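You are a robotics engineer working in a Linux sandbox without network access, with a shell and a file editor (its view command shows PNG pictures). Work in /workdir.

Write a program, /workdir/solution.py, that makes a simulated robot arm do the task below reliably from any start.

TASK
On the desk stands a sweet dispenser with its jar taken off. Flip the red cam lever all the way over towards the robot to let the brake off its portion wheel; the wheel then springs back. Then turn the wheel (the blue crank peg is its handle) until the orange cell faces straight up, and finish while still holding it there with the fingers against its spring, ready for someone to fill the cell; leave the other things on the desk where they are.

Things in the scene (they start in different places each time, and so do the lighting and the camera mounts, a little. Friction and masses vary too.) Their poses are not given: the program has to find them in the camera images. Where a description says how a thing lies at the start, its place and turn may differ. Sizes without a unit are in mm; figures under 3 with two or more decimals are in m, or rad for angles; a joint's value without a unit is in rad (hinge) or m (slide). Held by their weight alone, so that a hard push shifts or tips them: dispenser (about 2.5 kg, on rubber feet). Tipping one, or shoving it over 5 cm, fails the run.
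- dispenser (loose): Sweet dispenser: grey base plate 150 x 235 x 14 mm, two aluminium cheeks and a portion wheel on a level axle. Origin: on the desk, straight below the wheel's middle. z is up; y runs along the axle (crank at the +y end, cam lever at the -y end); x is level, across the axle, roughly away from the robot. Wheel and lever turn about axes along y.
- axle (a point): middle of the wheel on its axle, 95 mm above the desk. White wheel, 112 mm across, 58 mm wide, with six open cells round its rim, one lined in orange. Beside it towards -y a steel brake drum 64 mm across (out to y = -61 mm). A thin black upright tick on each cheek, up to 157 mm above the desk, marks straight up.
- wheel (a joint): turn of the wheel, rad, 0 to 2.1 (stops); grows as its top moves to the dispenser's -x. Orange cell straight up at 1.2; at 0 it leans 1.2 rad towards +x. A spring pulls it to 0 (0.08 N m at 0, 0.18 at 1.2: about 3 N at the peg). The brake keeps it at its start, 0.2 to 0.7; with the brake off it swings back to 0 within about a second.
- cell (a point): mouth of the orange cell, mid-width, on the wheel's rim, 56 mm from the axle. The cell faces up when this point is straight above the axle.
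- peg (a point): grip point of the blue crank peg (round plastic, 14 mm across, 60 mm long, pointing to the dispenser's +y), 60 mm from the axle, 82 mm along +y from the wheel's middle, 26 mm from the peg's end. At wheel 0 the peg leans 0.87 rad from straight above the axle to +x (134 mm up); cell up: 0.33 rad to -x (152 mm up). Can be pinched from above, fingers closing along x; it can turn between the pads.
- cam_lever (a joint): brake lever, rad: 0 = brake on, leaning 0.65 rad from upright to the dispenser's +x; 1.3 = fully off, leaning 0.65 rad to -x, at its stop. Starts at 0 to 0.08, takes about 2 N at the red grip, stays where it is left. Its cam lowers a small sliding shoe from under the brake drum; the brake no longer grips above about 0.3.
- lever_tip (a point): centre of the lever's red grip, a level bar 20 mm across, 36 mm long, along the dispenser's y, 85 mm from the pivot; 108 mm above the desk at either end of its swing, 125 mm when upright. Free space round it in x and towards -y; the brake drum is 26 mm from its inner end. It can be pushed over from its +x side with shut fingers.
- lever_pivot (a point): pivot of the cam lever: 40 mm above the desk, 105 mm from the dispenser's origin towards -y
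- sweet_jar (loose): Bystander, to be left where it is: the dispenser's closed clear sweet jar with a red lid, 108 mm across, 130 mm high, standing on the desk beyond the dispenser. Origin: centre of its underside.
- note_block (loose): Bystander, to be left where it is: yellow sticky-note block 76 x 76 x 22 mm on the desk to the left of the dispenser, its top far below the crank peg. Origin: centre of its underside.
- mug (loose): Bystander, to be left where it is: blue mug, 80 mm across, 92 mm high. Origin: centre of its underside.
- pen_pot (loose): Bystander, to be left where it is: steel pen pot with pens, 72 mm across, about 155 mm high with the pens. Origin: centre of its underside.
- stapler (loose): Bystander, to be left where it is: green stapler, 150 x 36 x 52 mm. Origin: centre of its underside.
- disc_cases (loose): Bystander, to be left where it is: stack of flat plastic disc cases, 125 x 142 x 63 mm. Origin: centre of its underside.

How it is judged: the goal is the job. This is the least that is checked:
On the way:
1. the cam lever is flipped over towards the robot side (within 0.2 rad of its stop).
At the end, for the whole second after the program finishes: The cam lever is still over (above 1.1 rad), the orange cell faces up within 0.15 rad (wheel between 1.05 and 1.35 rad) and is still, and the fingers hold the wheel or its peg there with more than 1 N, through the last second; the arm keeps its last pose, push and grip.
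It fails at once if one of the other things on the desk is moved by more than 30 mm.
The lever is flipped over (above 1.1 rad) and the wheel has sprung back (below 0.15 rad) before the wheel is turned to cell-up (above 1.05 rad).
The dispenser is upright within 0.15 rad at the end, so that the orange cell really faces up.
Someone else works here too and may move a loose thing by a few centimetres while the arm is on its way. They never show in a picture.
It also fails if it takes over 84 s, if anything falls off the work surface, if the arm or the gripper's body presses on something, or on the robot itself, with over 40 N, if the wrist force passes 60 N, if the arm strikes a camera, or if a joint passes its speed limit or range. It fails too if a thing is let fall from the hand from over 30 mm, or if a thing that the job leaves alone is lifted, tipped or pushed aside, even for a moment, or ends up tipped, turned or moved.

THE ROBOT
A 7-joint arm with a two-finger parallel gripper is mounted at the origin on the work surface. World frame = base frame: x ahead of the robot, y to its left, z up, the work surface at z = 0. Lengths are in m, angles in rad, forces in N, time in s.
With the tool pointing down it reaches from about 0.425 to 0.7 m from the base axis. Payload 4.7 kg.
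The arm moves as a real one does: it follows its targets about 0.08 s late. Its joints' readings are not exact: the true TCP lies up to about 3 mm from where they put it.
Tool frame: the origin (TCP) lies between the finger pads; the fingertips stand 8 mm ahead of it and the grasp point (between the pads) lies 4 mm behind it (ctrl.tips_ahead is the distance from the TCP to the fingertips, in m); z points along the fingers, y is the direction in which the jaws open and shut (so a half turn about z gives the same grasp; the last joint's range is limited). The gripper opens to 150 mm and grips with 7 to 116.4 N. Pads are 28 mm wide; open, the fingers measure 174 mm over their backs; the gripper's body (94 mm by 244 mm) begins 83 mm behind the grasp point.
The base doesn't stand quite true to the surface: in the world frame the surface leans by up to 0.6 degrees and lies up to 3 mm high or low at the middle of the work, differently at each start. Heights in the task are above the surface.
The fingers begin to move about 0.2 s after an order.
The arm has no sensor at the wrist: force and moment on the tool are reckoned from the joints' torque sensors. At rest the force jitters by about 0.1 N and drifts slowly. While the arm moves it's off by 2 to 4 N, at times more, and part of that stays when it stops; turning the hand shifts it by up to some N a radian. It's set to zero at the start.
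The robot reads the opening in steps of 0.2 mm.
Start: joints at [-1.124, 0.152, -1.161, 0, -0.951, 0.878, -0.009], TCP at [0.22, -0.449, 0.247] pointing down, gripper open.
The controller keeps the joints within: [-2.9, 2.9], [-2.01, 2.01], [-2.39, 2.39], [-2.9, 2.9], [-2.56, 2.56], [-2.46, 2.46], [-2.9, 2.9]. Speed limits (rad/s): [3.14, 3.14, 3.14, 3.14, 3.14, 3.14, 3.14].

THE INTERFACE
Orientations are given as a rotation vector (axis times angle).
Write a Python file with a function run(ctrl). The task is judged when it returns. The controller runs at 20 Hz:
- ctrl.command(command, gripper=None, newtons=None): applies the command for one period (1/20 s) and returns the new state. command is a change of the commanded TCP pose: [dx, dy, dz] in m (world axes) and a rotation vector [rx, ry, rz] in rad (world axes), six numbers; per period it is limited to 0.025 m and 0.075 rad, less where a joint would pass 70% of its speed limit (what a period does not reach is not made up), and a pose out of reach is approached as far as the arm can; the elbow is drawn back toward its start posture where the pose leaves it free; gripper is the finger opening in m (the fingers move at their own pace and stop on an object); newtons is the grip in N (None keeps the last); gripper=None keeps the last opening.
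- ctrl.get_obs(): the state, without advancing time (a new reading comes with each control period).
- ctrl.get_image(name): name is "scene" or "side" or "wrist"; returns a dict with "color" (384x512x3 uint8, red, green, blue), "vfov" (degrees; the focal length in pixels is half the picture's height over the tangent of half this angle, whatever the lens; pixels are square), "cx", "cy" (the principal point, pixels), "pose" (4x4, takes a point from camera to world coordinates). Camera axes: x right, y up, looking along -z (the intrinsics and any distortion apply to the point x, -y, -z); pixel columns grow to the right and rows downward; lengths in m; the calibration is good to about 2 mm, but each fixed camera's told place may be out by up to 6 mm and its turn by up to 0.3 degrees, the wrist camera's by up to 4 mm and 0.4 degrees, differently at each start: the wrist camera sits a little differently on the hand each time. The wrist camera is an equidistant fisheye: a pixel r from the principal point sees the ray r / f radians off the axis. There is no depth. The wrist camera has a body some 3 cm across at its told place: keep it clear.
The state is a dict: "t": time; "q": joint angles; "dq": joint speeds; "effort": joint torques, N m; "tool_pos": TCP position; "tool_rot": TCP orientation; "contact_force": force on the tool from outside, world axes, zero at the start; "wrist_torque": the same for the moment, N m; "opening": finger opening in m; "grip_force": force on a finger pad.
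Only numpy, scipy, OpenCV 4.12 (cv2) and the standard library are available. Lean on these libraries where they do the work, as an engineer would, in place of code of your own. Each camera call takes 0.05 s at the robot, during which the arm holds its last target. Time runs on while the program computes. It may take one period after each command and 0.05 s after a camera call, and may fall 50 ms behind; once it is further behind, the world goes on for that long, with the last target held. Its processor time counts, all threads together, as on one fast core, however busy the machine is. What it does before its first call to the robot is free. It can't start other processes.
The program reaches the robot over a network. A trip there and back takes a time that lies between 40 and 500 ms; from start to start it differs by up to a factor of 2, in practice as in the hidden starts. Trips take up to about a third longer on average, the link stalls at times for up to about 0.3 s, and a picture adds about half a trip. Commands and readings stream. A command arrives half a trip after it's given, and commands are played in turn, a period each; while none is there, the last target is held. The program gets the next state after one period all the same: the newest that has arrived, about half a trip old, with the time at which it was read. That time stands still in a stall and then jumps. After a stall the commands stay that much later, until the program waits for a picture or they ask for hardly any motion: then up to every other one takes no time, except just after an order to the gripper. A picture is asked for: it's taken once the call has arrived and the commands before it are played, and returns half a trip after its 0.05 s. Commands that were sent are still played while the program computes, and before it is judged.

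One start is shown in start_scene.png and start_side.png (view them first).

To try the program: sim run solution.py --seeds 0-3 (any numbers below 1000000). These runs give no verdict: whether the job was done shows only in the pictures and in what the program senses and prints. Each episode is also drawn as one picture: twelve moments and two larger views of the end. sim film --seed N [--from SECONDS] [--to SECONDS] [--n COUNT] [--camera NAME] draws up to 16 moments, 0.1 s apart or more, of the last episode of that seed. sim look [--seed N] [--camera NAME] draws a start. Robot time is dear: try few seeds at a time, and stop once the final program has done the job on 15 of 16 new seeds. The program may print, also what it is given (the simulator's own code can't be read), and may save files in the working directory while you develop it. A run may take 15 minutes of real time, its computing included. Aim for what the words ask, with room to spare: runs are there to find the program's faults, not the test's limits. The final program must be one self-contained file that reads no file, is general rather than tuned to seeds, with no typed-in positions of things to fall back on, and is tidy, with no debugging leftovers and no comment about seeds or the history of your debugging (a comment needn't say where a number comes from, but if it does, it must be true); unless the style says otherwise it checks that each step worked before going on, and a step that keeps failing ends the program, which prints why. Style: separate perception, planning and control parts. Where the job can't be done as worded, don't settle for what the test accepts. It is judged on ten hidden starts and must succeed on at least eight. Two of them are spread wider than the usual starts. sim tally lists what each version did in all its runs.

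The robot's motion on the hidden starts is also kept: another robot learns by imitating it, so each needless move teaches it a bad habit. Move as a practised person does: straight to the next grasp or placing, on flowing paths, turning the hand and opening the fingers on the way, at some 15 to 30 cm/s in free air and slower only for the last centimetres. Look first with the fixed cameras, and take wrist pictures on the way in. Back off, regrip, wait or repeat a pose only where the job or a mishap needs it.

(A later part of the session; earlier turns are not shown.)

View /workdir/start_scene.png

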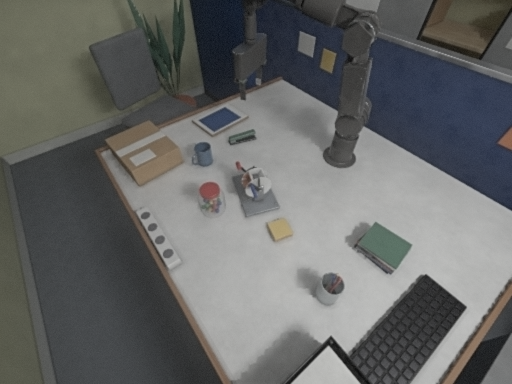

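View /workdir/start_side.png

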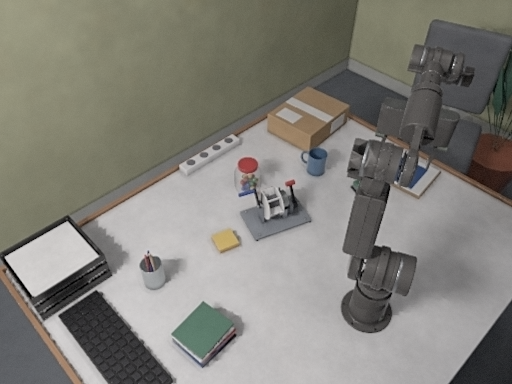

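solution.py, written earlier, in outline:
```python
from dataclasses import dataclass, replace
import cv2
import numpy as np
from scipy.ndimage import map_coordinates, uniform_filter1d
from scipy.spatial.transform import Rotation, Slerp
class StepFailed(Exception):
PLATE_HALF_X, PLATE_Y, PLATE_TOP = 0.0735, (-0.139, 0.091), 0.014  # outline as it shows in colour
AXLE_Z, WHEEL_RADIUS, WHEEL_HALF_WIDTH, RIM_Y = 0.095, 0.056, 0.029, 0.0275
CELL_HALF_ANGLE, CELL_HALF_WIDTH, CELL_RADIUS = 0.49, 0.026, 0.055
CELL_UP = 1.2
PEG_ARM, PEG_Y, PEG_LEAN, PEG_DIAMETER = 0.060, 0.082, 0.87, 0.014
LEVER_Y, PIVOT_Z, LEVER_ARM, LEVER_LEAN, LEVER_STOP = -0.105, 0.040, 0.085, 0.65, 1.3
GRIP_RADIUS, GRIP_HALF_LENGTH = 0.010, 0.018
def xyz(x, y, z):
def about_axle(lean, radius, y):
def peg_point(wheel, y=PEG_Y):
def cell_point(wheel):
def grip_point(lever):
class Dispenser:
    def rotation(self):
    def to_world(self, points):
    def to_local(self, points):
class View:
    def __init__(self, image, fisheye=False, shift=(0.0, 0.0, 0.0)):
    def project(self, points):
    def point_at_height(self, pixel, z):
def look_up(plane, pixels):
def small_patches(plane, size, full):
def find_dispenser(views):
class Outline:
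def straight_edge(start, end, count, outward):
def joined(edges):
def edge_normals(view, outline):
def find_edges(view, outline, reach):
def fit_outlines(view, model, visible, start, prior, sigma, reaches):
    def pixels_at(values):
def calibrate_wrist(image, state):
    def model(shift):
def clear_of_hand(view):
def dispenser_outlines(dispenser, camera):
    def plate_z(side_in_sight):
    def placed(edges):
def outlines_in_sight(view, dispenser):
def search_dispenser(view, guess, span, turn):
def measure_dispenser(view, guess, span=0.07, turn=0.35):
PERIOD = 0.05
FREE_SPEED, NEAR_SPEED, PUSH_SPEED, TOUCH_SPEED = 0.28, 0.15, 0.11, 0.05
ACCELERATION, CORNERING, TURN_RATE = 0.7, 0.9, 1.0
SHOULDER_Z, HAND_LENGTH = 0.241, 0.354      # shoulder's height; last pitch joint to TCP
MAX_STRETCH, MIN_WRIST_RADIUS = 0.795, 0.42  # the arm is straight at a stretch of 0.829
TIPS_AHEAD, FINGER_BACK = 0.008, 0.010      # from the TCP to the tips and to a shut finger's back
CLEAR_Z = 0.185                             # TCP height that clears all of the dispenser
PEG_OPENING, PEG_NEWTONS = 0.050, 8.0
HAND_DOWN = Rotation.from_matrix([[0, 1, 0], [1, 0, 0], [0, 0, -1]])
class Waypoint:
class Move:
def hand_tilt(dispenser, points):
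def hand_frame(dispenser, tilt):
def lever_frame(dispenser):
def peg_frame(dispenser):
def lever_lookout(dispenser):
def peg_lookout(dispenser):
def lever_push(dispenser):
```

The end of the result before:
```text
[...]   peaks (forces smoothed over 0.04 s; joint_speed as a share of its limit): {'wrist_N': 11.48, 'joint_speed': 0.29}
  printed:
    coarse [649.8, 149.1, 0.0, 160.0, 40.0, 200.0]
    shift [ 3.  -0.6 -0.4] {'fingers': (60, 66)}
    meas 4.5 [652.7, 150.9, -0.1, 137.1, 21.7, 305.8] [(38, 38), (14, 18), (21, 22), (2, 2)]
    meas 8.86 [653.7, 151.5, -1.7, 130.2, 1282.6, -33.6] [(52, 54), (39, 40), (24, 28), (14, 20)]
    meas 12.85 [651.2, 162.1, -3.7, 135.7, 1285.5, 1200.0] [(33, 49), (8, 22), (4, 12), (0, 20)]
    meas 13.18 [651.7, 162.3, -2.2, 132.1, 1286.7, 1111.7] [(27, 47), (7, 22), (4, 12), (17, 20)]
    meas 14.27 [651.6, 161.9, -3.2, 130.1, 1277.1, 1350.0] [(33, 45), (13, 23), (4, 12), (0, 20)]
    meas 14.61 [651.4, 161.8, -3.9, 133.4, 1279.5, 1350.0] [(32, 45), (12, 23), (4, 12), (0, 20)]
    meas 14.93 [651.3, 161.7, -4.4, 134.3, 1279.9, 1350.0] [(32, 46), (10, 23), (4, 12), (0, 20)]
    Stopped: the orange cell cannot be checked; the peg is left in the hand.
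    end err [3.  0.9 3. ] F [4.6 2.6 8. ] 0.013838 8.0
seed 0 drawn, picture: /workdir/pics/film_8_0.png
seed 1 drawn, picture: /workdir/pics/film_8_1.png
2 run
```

```bash
cd /workdir; cat > show.py <<'E'
import solution as S,pickle,glob,sys,numpy as np,cv2,viz,warnings,os
warnings.simplefilter('ignore')
np.set_printoptions(precision=1,suppress=True,linewidth=200)
fs=sorted(glob.glob('data/r_*'),key=os.path.getmtime)[-int(sys.argv[1]):];rows=[]
for f in fs:
    D=pickle.load(open(f,'rb'));r=[];print(f)
    for k,g,m,kw in D['meas'][:4]:
        im=D['pics'][k][1];v=S.View(im,True,D['shift']);r.append(viz.overlay(S,im,v,S.Dispenser(**(m or g)),K=2)[0][:,:460])
    rows.append(np.hstack(r+[0*r[0]]*(4-len(r))))
    if len(sys.argv)>2:
        d=S.Dispenser(**D['meas'][1][2]);p=D['p0'].copy()
        for i,(c,g,s) in enumerate(D['log']):
            p=p+c[:3]
            if i>45 and i%2==0: print(i,round(s['t'],2),d.to_local(p)*1e3,d.to_local(s['tool_pos'])*1e3,d.rotation.inv().apply(s['contact_force']),round(s['opening']*1e3,1),round(s['grip_force'],1))
cv2.imwrite('z.png',np.vstack(rows))
E
python3 show.py 2 v
```

View /workdir/z.png

View /workdir/pics/film_8_0.png

```text
data/r_17611_539_-30.pkl
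46 4.07 [102.5 -86.  225.5] [100.4 -85.8 226.2] [ 1.8 -0.3  2. ] 0.4 0.0
48 4.17 [100.7 -87.5 219. ] [100.7 -86.5 226.3] [ 2.4 -0.1  1.8] 0.4 0.0
50 4.27 [ 97.1 -90.6 205.8] [100.9 -87.  226.4] [ 3.9 -0.1  1.6] 0.4 0.0
52 4.37 [ 91.6 -95.1 186.1] [101.1 -87.5 226.4] [ 2.8 -0.8  0.3] 0.4 0.0
54 4.47 [  85.3 -100.3  161.7] [102.  -88.6 221.8] [ 5.4 -0.4  5.8] 0.4 0.0
56 4.56 [  81.6 -103.   139.8] [100.  -91.  210.3] [4.1 0.  3.2] 0.4 0.0
58 4.67 [  80.5 -103.3  123.6] [ 96.  -95.2 191.7] [3.9 0.3 3.7] 0.4 0.0
60 4.77 [  77.9 -103.4  113.3] [  89.3 -100.6  168.1] [ 3.  -1.4  3.9] 0.4 0.0
62 4.87 [  70.7 -103.6  111.1] [  82.  -105.   144.4] [ 3.2 -1.9  1.9] 0.4 0.0
64 4.96 [  64.  -103.8  112.2] [  76.3 -107.4  127.6] [ 1.4 -2.   0.7] 0.4 0.0
66 5.07 [  59.1 -103.9  114.6] [  77.5 -107.3  115. ] [ 3.8 -1.1  2.9] 0.4 0.0
68 5.16 [  54.  -104.1  116.9] [  73.6 -108.   109.5] [ 3.1 -2.2  1. ] 0.4 0.0
70 5.26 [  48.8 -104.2  118.8] [  65.4 -108.8  111.8] [ 4.3 -2.1  2.8] 0.4 0.7
72 5.37 [  43.5 -104.4  120.3] [  63.2 -107.6  114.6] [ 6.4 -2.2  3.1] 0.4 1.2
74 5.47 [  38.1 -104.5  121.6] [  58.4 -107.9  117.8] [7.6 0.4 4.6] 0.4 1.8
76 5.57 [  29.9 -104.8  123.2] [  53.8 -107.8  120.5] [ 9.2 -1.5  6.1] 0.4 2.4
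78 5.67 [  20.5 -105.1  124.3] [  49.6 -107.9  122.7] [11.2 -0.3  7.4] 0.4 2.5
80 5.77 [  14.4 -105.2  124.5] [  45.6 -108.   124.4] [ 8.6 -0.   6.9] 0.4 2.1
82 5.87 [   9.  -105.4  124.3] [  37.2 -108.8  125. ] [10.2  0.3  6.5] 0.4 1.8
84 5.97 [   3.5 -105.6  123.8] [  24.6 -109.6  125.7] [ 6.3 -1.   5.4] 0.4 1.2
86 6.07 [  -1.9 -105.7  122.8] [  17.6 -109.7  126.1] [7.  0.4 4.1] 0.4 1.1
88 6.17 [  -7.2 -105.9  121.6] [  11.9 -109.9  125.8] [7.  0.1 4.6] 0.4 1.0
90 6.26 [ -12.4 -106.   119.9] [   6.9 -109.9  125.2] [ 6.9 -1.   3.3] 0.4 0.9
92 6.37 [ -17.6 -106.2  117.9] [  -0.2 -109.7  123.7] [ 7.2 -1.1  4.3] 0.4 0.9
94 6.47 [ -22.5 -106.3  115.6] [  -6.4 -109.3  122. ] [ 5.5 -1.7  4.3] 0.4 0.8
96 6.57 [ -27.8 -106.5  112.5] [ -12.  -109.1  120.3] [ 5.6 -1.6  3.6] 0.4 0.8
98 6.67 [ -30.9 -106.6  110.5] [ -17.4 -108.9  118.3] [ 5.6 -0.3  4.1] 0.4 0.7
100 6.77 [ -31.2 -106.6  110.2] [ -22.5 -108.7  116. ] [ 5.5 -2.1  3.2] 0.4 0.7
102 6.87 [ -31.2 -106.6  110.2] [ -27.7 -108.7  113.2] [4.2 0.3 4.1] 0.4 0.7
104 6.96 [ -30.6 -106.6  111.7] [ -31.9 -108.7  110.6] [ 4.9 -2.   3.6] 0.4 0.9
106 7.07 [ -28.1 -106.5  118.1] [ -32.3 -108.7  110.3] [ 6.  -1.7  4.8] 0.4 1.7
108 7.17 [ -23.5 -106.4  130.2] [ -32.3 -108.7  110.3] [ 5.9 -1.3  5.4] 0.4 1.7
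110 7.27 [ -20.  -106.3  144.9] [ -32.3 -108.7  110.3] [ 5.9 -1.1  5.1] 0.4 1.7
112 7.36 [ -17.8 -106.2  162.2] [ -32.6 -108.8  111.2] [ 6.9 -0.5 -3.2] 0.4 1.8
114 7.47 [ -14.9 -103.6  179.6] [ -32.  -108.5  123.7] [ 4.2 -0.3  1.1] 0.4 0.0
116 7.56 [-10.3 -92.6 192.8] [ -28.4 -107.7  137. ] [ 3.3 -0.4  1.7] 0.4 0.0
118 7.67 [ -3.7 -72.5 201.4] [ -24.7 -107.1  154.6] [3.2 0.3 0.4] 3.0 0.0
120 7.76 [  3.8 -46.6 205.4] [ -22.3 -106.6  171.3] [ 3.3 -0.5  2.2] 19.1 0.0
122 7.87 [ 11.4 -19.8 208.6] [ -18.6 -104.1  187.9] [ 1.9 -3.5  2.3] 42.1 0.0
124 7.97 [ 19.1   6.9 211.9] [-13.3 -89.5 198.1] [ 3.4 -4.2  3.4] 49.0 0.0
126 8.07 [ 26.3  32.1 214.9] [ -7.4 -62.1 203.1] [1.1 2.  2.8] 49.9 0.0
128 8.17 [ 31.9  51.8 217.3] [ -0.4 -34.5 206. ] [ 2.7 -3.8  2.2] 49.9 0.0
130 8.26 [ 35.6  64.9 218.9] [  6.4  -9.2 208.9] [ 4.  -1.7  1.6] 49.9 0.0
132 8.35 [ 37.4  71.1 219.7] [ 13.3  15.9 211.7] [ 3.7 -2.2  1.1] 49.9 0.0
134 8.46 [ 37.8  72.5 219.8] [ 21.8  44.8 214.4] [4.3 2.6 2.4] 49.9 0.0
136 9.12 [ 38.1  72.8 218.3] [ 35.1  71.1 219.2] [ 2.3 -2.2  2. ] 49.9 0.0
138 9.22 [ 39.1  74.1 211.6] [ 35.6  70.6 219.3] [ 2.5 -1.5  2.7] 49.9 0.0
140 9.32 [ 41.3  76.6 198. ] [ 35.9  70.3 219.3] [ 2.5 -0.8  3.4] 49.9 0.0
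142 9.42 [ 44.3  80.1 178.5] [ 36.3  70.3 219.1] [ 2.7 -1.4  2.3] 49.9 0.0
144 9.45 [ 45.8  81.9 159.7] [ 36.5  70.5 218.9] [ 2.1 -1.2  2.9] 49.9 0.0
146 9.62 [ 45.9  82.  147.3] [ 39.7  72.2 205.8] [ 4.3 -0.7  4.3] 49.9 0.0
148 9.72 [ 45.9  82.  140.8] [ 42.2  73.9 188.5] [ 3.5 -1.3  2.2] 49.9 0.0
150 9.82 [ 45.9  82.  134.7] [ 45.2  77.4 170.1] [4. 0. 4.] 49.9 0.0
152 9.91 [ 45.9  82.  130.4] [ 46.6  79.4 153.5] [4.7 0.  3.2] 49.9 0.0
154 10.02 [ 45.9  82.  129.7] [ 45.4  79.1 143.5] [ 2.2 -1.6  2.1] 49.9 0.0
156 10.12 [ 45.9  82.  129.7] [ 45.5  79.6 138.1] [4.5 0.3 3.6] 49.9 0.0
158 10.22 [ 45.9  82.  129.7] [ 44.8  79.7 132.1] [ 4.2 -2.1  1.9] 49.9 0.0
160 10.31 [ 45.9  82.  129.7] [ 44.3  79.5 129.4] [ 4.5 -1.5  3.2] 49.9 0.0
162 10.42 [ 45.9  82.  129.7] [ 44.7  79.9 129.5] [ 3.9 -0.9  3.9] 49.9 0.0
164 10.52 [ 45.9  82.  129.7] [ 44.6  79.9 129.4] [ 3.5 -0.2  2.9] 49.2 0.0
166 10.61 [ 45.9  82.  129.7] [ 44.6  79.9 129.5] [ 3.8 -0.5  3.4] 34.8 0.0
168 10.72 [ 45.9  82.  129.7] [ 43.3  79.7 129.4] [-0.8  0.6  6.8] 13.8 7.6
170 10.82 [ 44.9  82.  130.8] [ 43.6  79.7 129.4] [ 3.1 -1.3  4.2] 13.8 8.0
172 10.92 [ 41.3  82.  134.5] [ 43.6  79.7 129.5] [ 2.9 -0.8  3.5] 13.8 8.0
174 11.01 [ 37.2  82.  137.9] [ 43.6  79.7 129.5] [ 3.3 -0.7  2.8] 13.8 8.0
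176 11.11 [ 33.1  82.  141. ] [ 43.6  79.7 129.5] [ 3.  -1.2  2.5] 13.8 8.0
178 11.22 [ 28.7  82.  143.6] [ 43.6  79.8 129.3] [ 3.4 -1.7  3.8] 13.8 8.0
180 11.32 [ 24.3  82.  145.8] [ 42.2  79.6 131.2] [ 8.8  0.7 -1.5] 13.8 8.0
182 11.42 [ 19.6  82.  147.6] [ 37.8  79.7 136.3] [ 9.  -1.   0.1] 13.8 8.0
184 11.52 [ 14.8  82.  149.1] [ 33.2  79.6 140.7] [9.6 0.8 1.7] 13.8 8.0
186 11.61 [  9.8  82.  150.1] [ 28.7  79.6 144.3] [8.9 0.5 3.9] 13.8 8.0
188 11.72 [  4.7  82.  150.7] [ 24.2  79.6 147.3] [11.7  1.7  4.4] 13.8 8.0
190 11.81 [ -0.4  82.  150.9] [ 20.8  79.6 149.3] [10.4  1.4  3.9] 13.8 8.0
192 11.92 [ -5.5  82.  150.7] [ 17.1  79.6 151.1] [11.1  2.4  5.3] 13.8 8.0
194 12.01 [-10.4  82.  150. ] [ 14.2  79.6 152.4] [11.   0.2  5.6] 13.8 8.0
196 12.12 [-15.8  82.  148.8] [  9.7  79.7 153.8] [11.5  0.9 10.1] 13.8 8.0
198 12.22 [-19.2  82.  147.8] [  4.9  79.7 154.4] [ 9.7  0.4 11.5] 13.8 8.0
200 12.31 [-19.4  82.  147.8] [ -0.3  79.7 154.1] [ 9.2  1.  12.3] 13.8 8.0
202 12.42 [-19.4  82.  147.8] [ -6.7  79.7 153.3] [ 7.6 -1.  12.1] 13.8 8.0
204 12.51 [-19.4  82.  147.8] [-12.8  79.6 151.9] [ 8.5  1.9 11.7] 13.8 8.0
206 12.62 [-19.4  82.  147.8] [-19.2  79.7 149.6] [ 6.1 -2.9  9.5] 13.8 8.0
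208 13.18 [-19.7  82.  147.7] [-19.6  79.6 149.4] [ 6.6 -0.2 10.2] 13.8 8.0
210 13.28 [-21.5  82.  147.1] [-19.6  79.7 149.4] [ 6.7 -0.4 10.3] 13.8 8.0
212 13.38 [-22.4  82.  146.8] [-19.6  79.6 149.4] [ 6.6 -0.3 10.2] 13.8 8.0
214 13.48 [-22.4  82.  146.8] [-19.7  79.6 149.4] [ 6.7  0.2 11. ] 13.8 8.0
216 13.58 [-22.4  82.  146.8] [-20.4  79.6 149.2] [ 7.9 -0.6 10. ] 13.8 8.0
218 13.68 [-22.4  82.  146.8] [-21.6  79.6 148.7] [ 7.4 -1.2  8.9] 13.8 8.0
220 13.78 [-22.4  82.  146.8] [-21.9  79.6 148.5] [ 8.1 -0.3  8.8] 13.8 8.0
data/r_17611_649_149.pkl
46 3.26 [ -43.4 -179.8  239. ] [-108.3 -222.3  236.6] [-0.9 -0.8  3.2] 0.4 0.0
48 3.36 [ -21.3 -162.6  238.5] [ -86.1 -205.   236. ] [-0.9  0.3  3.6] 0.4 0.0
50 3.46 [   0.9 -145.5  238.1] [ -64.1 -188.3  235.5] [-1.2 -1.3  4.1] 0.4 0.0
52 3.56 [  23.  -128.4  237.6] [ -41.9 -171.4  235. ] [-1.7 -0.6  3.3] 0.4 0.0
54 3.65 [  45.1 -111.3  237.2] [ -21.6 -156.   234.4] [-2.1 -0.2  3.5] 0.4 0.0
56 3.76 [ 65.  -96.  236.7] [   2.4 -137.7  233.9] [-1.5  1.1  1.3] 0.4 0.0
58 3.86 [ 79.8 -84.5 236.4] [  24.7 -120.8  233.4] [-1.8 -1.1  3.7] 0.4 0.0
60 3.96 [ 89.1 -77.3 236.2] [  46.5 -104.1  232.7] [-1.5 -0.8  2.8] 0.4 0.0
62 4.05 [ 92.9 -74.4 236.2] [ 63.6 -89.2 231.8] [-0.1 -0.9  3.4] 0.4 0.0
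64 4.16 [ 93.5 -74.  236.1] [ 78.  -72.2 230.9] [ 0.4 -0.8  3. ] 0.4 0.0
66 4.71 [ 93.2 -74.5 234.7] [ 92.9 -72.  235.3] [-0.4  1.4  2. ] 0.4 0.0
68 4.81 [ 92.2 -76.9 228.3] [ 93.1 -73.3 235.4] [0.1 1.7 3.7] 0.4 0.0
70 4.91 [ 90.3 -81.6 215.3] [ 93.5 -73.9 235.6] [-0.6  0.8  3.8] 0.4 0.0
72 5.0 [ 87.3 -88.8 195.8] [ 95.6 -74.7 233.4] [-1.5  0.1  5.8] 0.4 0.0
74 5.11 [ 83.6 -97.6 171.2] [ 95.7 -77.9 222.2] [-0.2  1.5  6. ] 0.4 0.0
76 5.21 [  81.7 -103.5  147.6] [ 93.7 -83.9 207.1] [1.  1.4 5.6] 0.4 0.0
78 5.31 [  82.3 -104.9  129.4] [ 90.4 -92.2 185.4] [0.7 1.9 5.1] 0.4 0.0
80 5.41 [  82.7 -104.9  116.8] [  86.7 -101.5  160.3] [-1.7 -0.3  3.7] 0.4 0.0
82 5.51 [  77.2 -104.9  111. ] [  84.7 -109.9  137.7] [-0.3  0.7  3.3] 0.4 0.0
84 5.61 [  69.7 -105.   110.8] [  83.8 -116.7  123.3] [-1.  -1.8  2.7] 0.4 0.0
86 5.71 [  62. -105.  115.] [  83.  -112.8  112.2] [ 1.3 -4.4  1.1] 0.4 0.0
88 5.81 [  52.4 -105.1  119.7] [  75.9 -109.2  107.3] [-0.4 -3.5  0.9] 0.4 0.0
90 5.91 [  42.  -105.2  123.2] [  69.7 -106.5  110.6] [1.4 1.9 2.5] 0.4 0.3
92 6.01 [  31.3 -105.2  125.6] [  62.6 -105.8  116.3] [ 2.8 -1.4  1.5] 0.4 0.8
94 6.11 [  20.4 -105.3  127.2] [  53.8 -105.9  121.7] [1.7 0.3 1.3] 0.4 1.0
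96 6.21 [   9.4 -105.4  127.6] [  46.  -105.8  125.5] [ 3.1 -0.3  4.6] 0.4 1.6
98 6.31 [  -1.5 -105.5  126.5] [  36.2 -105.8  129.1] [ 3.6 -0.8  5.7] 0.4 1.8
100 6.41 [ -12.2 -105.5  124. ] [  26.2 -105.8  131.4] [4.4 0.5 8.9] 0.4 2.0
102 6.51 [ -22.5 -105.6  120.2] [  14.7 -105.9  131.2] [ 3.7 -0.4  7.4] 0.4 1.4
104 6.61 [ -30.4 -105.7  115.9] [   2.9 -106.   128.7] [ 2.3 -0.1  5.8] 0.4 1.1
106 6.71 [ -33.8 -105.7  113.7] [  -7.9 -106.1  125.5] [1.1 0.8 6.3] 0.4 0.9
108 6.81 [ -34.4 -105.7  113.3] [ -18.8 -106.2  121.1] [3.3 1.1 6.6] 0.4 0.8
110 6.91 [ -34.4 -105.7  113.3] [ -28.3 -106.   116.4] [ 0.6 -0.6  4.1] 0.4 0.7
112 7.01 [ -33.8 -105.7  114.8] [ -31.2 -105.8  114.3] [ 2.2 -1.   5.8] 0.4 0.6
114 7.11 [ -31.2 -105.7  121.2] [ -31.7 -105.8  113.9] [ 2.3 -1.5  5.5] 0.4 0.8
116 7.21 [ -26.6 -105.6  133.3] [ -31.7 -105.8  113.9] [ 2.1 -1.8  6.2] 0.4 1.0
118 7.31 [ -23.1 -105.6  148. ] [ -31.7 -105.8  114.2] [ 2.  -1.1  1.1] 0.4 0.9
120 7.41 [ -20.8 -105.6  165. ] [ -32.6 -105.6  123.5] [-3.9  0.6  2.5] 0.4 0.0
122 7.51 [ -17.8 -102.7  181.8] [ -26.9 -106.1  138.5] [-0.4 -0.7  2.6] 0.4 0.0
124 7.61 [-12.8 -91.1 194.3] [ -24.2 -106.3  154.1] [-0.9  0.8  0.2] 0.7 0.0
126 7.71 [ -5.8 -70.4 202.3] [ -21.4 -106.4  171.7] [-0.4  0.1  2.9] 15.7 0.0
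128 7.8 [  2.2 -44.4 206.1] [ -17.6 -106.   186.5] [-1.4 -2.2  3.4] 35.0 0.0
130 7.91 [ 10.3 -17.8 209.4] [-11.8 -93.  198.4] [-1.9 -2.8  3.3] 48.4 0.0
132 8.01 [ 18.4   8.8 212.6] [ -5.6 -65.8 203.9] [-0.7  1.2  3.2] 49.7 0.0
134 8.11 [ 25.9  33.5 215.7] [  2.4 -38.3 206.5] [ 0.9 -1.   2.6] 49.9 0.0
136 8.21 [ 31.7  52.6 218. ] [  9.9 -11.7 209.8] [-0.2 -0.1  2.5] 49.9 0.0
138 8.31 [ 35.5  65.  219.5] [ 18.3  14.5 212.9] [-0.2 -1.1  2.2] 49.9 0.0
140 8.41 [ 37.2  70.6 220.2] [ 25.3  39.7 215.5] [0.6 0.  2.6] 49.9 0.0
142 8.5 [ 37.6  71.8 220.3] [ 29.3  59.9 217.1] [-0.5  2.8  3.1] 49.9 0.0
144 9.05 [ 37.8  72.1 218.8] [ 37.7  72.2 219.9] [-0.9  0.   2.7] 49.9 0.0
146 9.16 [ 38.8  73.5 212.1] [ 37.9  72.2 219.8] [-1.  -1.1  3.5] 49.9 0.0
148 9.26 [ 40.8  76.2 198.5] [ 38.5  72.2 220. ] [-1.4  0.4  3. ] 49.9 0.0
150 9.35 [ 43.6  79.9 179. ] [ 39.6  72.3 219.9] [-2.2  0.5  5.5] 49.9 0.0
152 9.46 [ 45.3  81.9 160. ] [ 41.9  73.4 208.9] [0.3 0.2 4.3] 49.9 0.0
154 9.56 [ 45.6  82.  147.5] [ 44.3  75.5 193.2] [-0.1 -0.8  5.3] 49.9 0.0
156 9.66 [ 45.7  82.  140.9] [ 46.8  78.6 174.1] [ 1.3 -0.4  4.1] 49.9 0.0
158 9.76 [ 45.8  82.  134.8] [ 46.9  81.2 156.1] [-0.2 -0.6  2.4] 49.9 0.0
160 9.85 [ 45.9  82.  130.4] [ 46.6  82.9 145.2] [-0.8  0.3  2.9] 49.9 0.0
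162 9.96 [ 45.9  82.  129.7] [ 47.1  82.  137.5] [ 0.1 -1.5  3. ] 49.9 0.0
164 10.06 [ 45.9  82.  129.7] [ 46.7  81.8 130.4] [0.7 0.6 3.5] 49.9 0.0
166 10.16 [ 45.9  82.  129.7] [ 46.5  81.8 127.3] [ 0.4 -0.9  4.6] 49.9 0.0
168 10.26 [ 45.9  82.  129.7] [ 46.9  81.9 127.3] [ 0.6 -0.7  3.6] 49.9 0.0
170 10.35 [ 45.9  82.  129.7] [ 47.3  82.  128.1] [-0.  -0.8  4. ] 49.9 0.0
172 10.46 [ 45.9  82.  129.7] [ 47.5  82.  128.8] [ 0.6 -0.   4. ] 34.8 0.0
174 10.56 [ 45.9  82.  129.7] [ 46.2  82.2 128.9] [-8.2 -0.7  5.7] 13.7 6.2
176 10.66 [ 44.9  82.  130.8] [ 46.3  82.3 128.9] [-2.2 -1.2  3.9] 13.8 8.0
178 10.76 [ 41.3  82.  134.5] [ 46.2  82.3 128.9] [-1.7 -1.3  3.6] 13.8 8.0
180 10.86 [ 37.3  82.  137.9] [ 46.1  82.3 129.1] [ 0.2 -0.4  1.6] 13.8 8.0
182 10.96 [ 33.2  82.  141. ] [ 45.2  82.2 130.2] [ 1.2  0.  -3.1] 13.8 8.0
184 11.05 [ 28.8  82.  143.6] [ 42.   82.2 134.2] [ 1.6  0.1 -2.6] 13.8 8.0
186 11.16 [ 24.3  82.  145.8] [ 37.6  82.3 138.8] [ 1.6 -1.  -1.5] 13.8 8.0
188 11.26 [ 19.7  82.  147.6] [ 34.3  82.3 141.7] [ 1.6 -0.9 -3.2] 13.8 8.0
190 11.36 [ 14.9  82.  149.1] [ 30.5  82.3 144.6] [ 4.3 -0.2 -2.5] 13.8 8.0
192 11.46 [  9.8  82.  150.1] [ 25.9  82.3 147.6] [4.2 0.  1.3] 13.8 8.0
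194 11.56 [  4.8  82.  150.7] [ 21.5  82.3 150. ] [4.6 1.1 2.4] 13.8 8.0
196 11.65 [ -0.4  82.  150.9] [ 17.7  82.4 151.6] [ 6.7 -0.   5. ] 13.8 8.0
198 11.75 [ -5.4  82.  150.7] [ 13.2  82.4 153.3] [6.8 1.7 5.9] 13.8 8.0
200 11.86 [-10.3  82.  150. ] [  8.4  82.4 154.7] [ 7.  -0.7  9. ] 13.8 8.0
202 11.96 [-15.8  82.  148.8] [  3.9  82.4 155.4] [7.5 0.8 9.8] 13.8 8.0
204 12.05 [-19.1  82.  147.8] [ -1.3  82.5 155. ] [ 6.   0.3 10.6] 13.8 8.0
206 12.16 [-19.4  82.  147.8] [ -7.3  82.5 153.9] [6.5 0.5 8.8] 13.8 8.0
208 12.26 [-19.4  82.  147.8] [-12.8  82.5 152.4] [4.2 0.1 8.3] 13.8 8.0
210 12.36 [-19.4  82.  147.8] [-15.7  82.5 151.3] [ 3.8 -0.2  8.4] 13.8 8.0
212 12.46 [-19.4  82.  147.8] [-15.9  82.5 151.2] [3.6 0.2 9.4] 13.8 8.0
214 13.23 [-19.6  82.  147.7] [-16.4  82.5 151. ] [ 2.9  0.9 10.6] 13.8 8.0
216 13.33 [-21.8  82.  147.1] [-16.4  82.5 151. ] [ 3.   1.  10.6] 13.8 8.0
218 13.43 [-24.1  82.  146.4] [-16.4  82.5 151. ] [ 3.   1.  10.7] 13.8 8.0
220 13.53 [-24.4  82.  146.3] [-16.7  82.5 150.9] [ 4.7  1.1 10.2] 13.8 8.0
222 13.63 [-24.4  82.  146.3] [-18.9  82.5 150.2] [4.7 0.1 7.5] 13.8 8.0
224 13.72 [-24.4  82.  146.3] [-20.6  82.5 149.7] [4.2 1.7 7.1] 13.8 8.0
226 13.83 [-24.4  82.  146.3] [-20.9  82.5 149.5] [5.3 1.3 6.9] 13.8 8.0
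228 13.93 [-24.4  82.  146.3] [-21.   82.5 149.5] [5.1 1.6 6.6] 13.8 8.0
```

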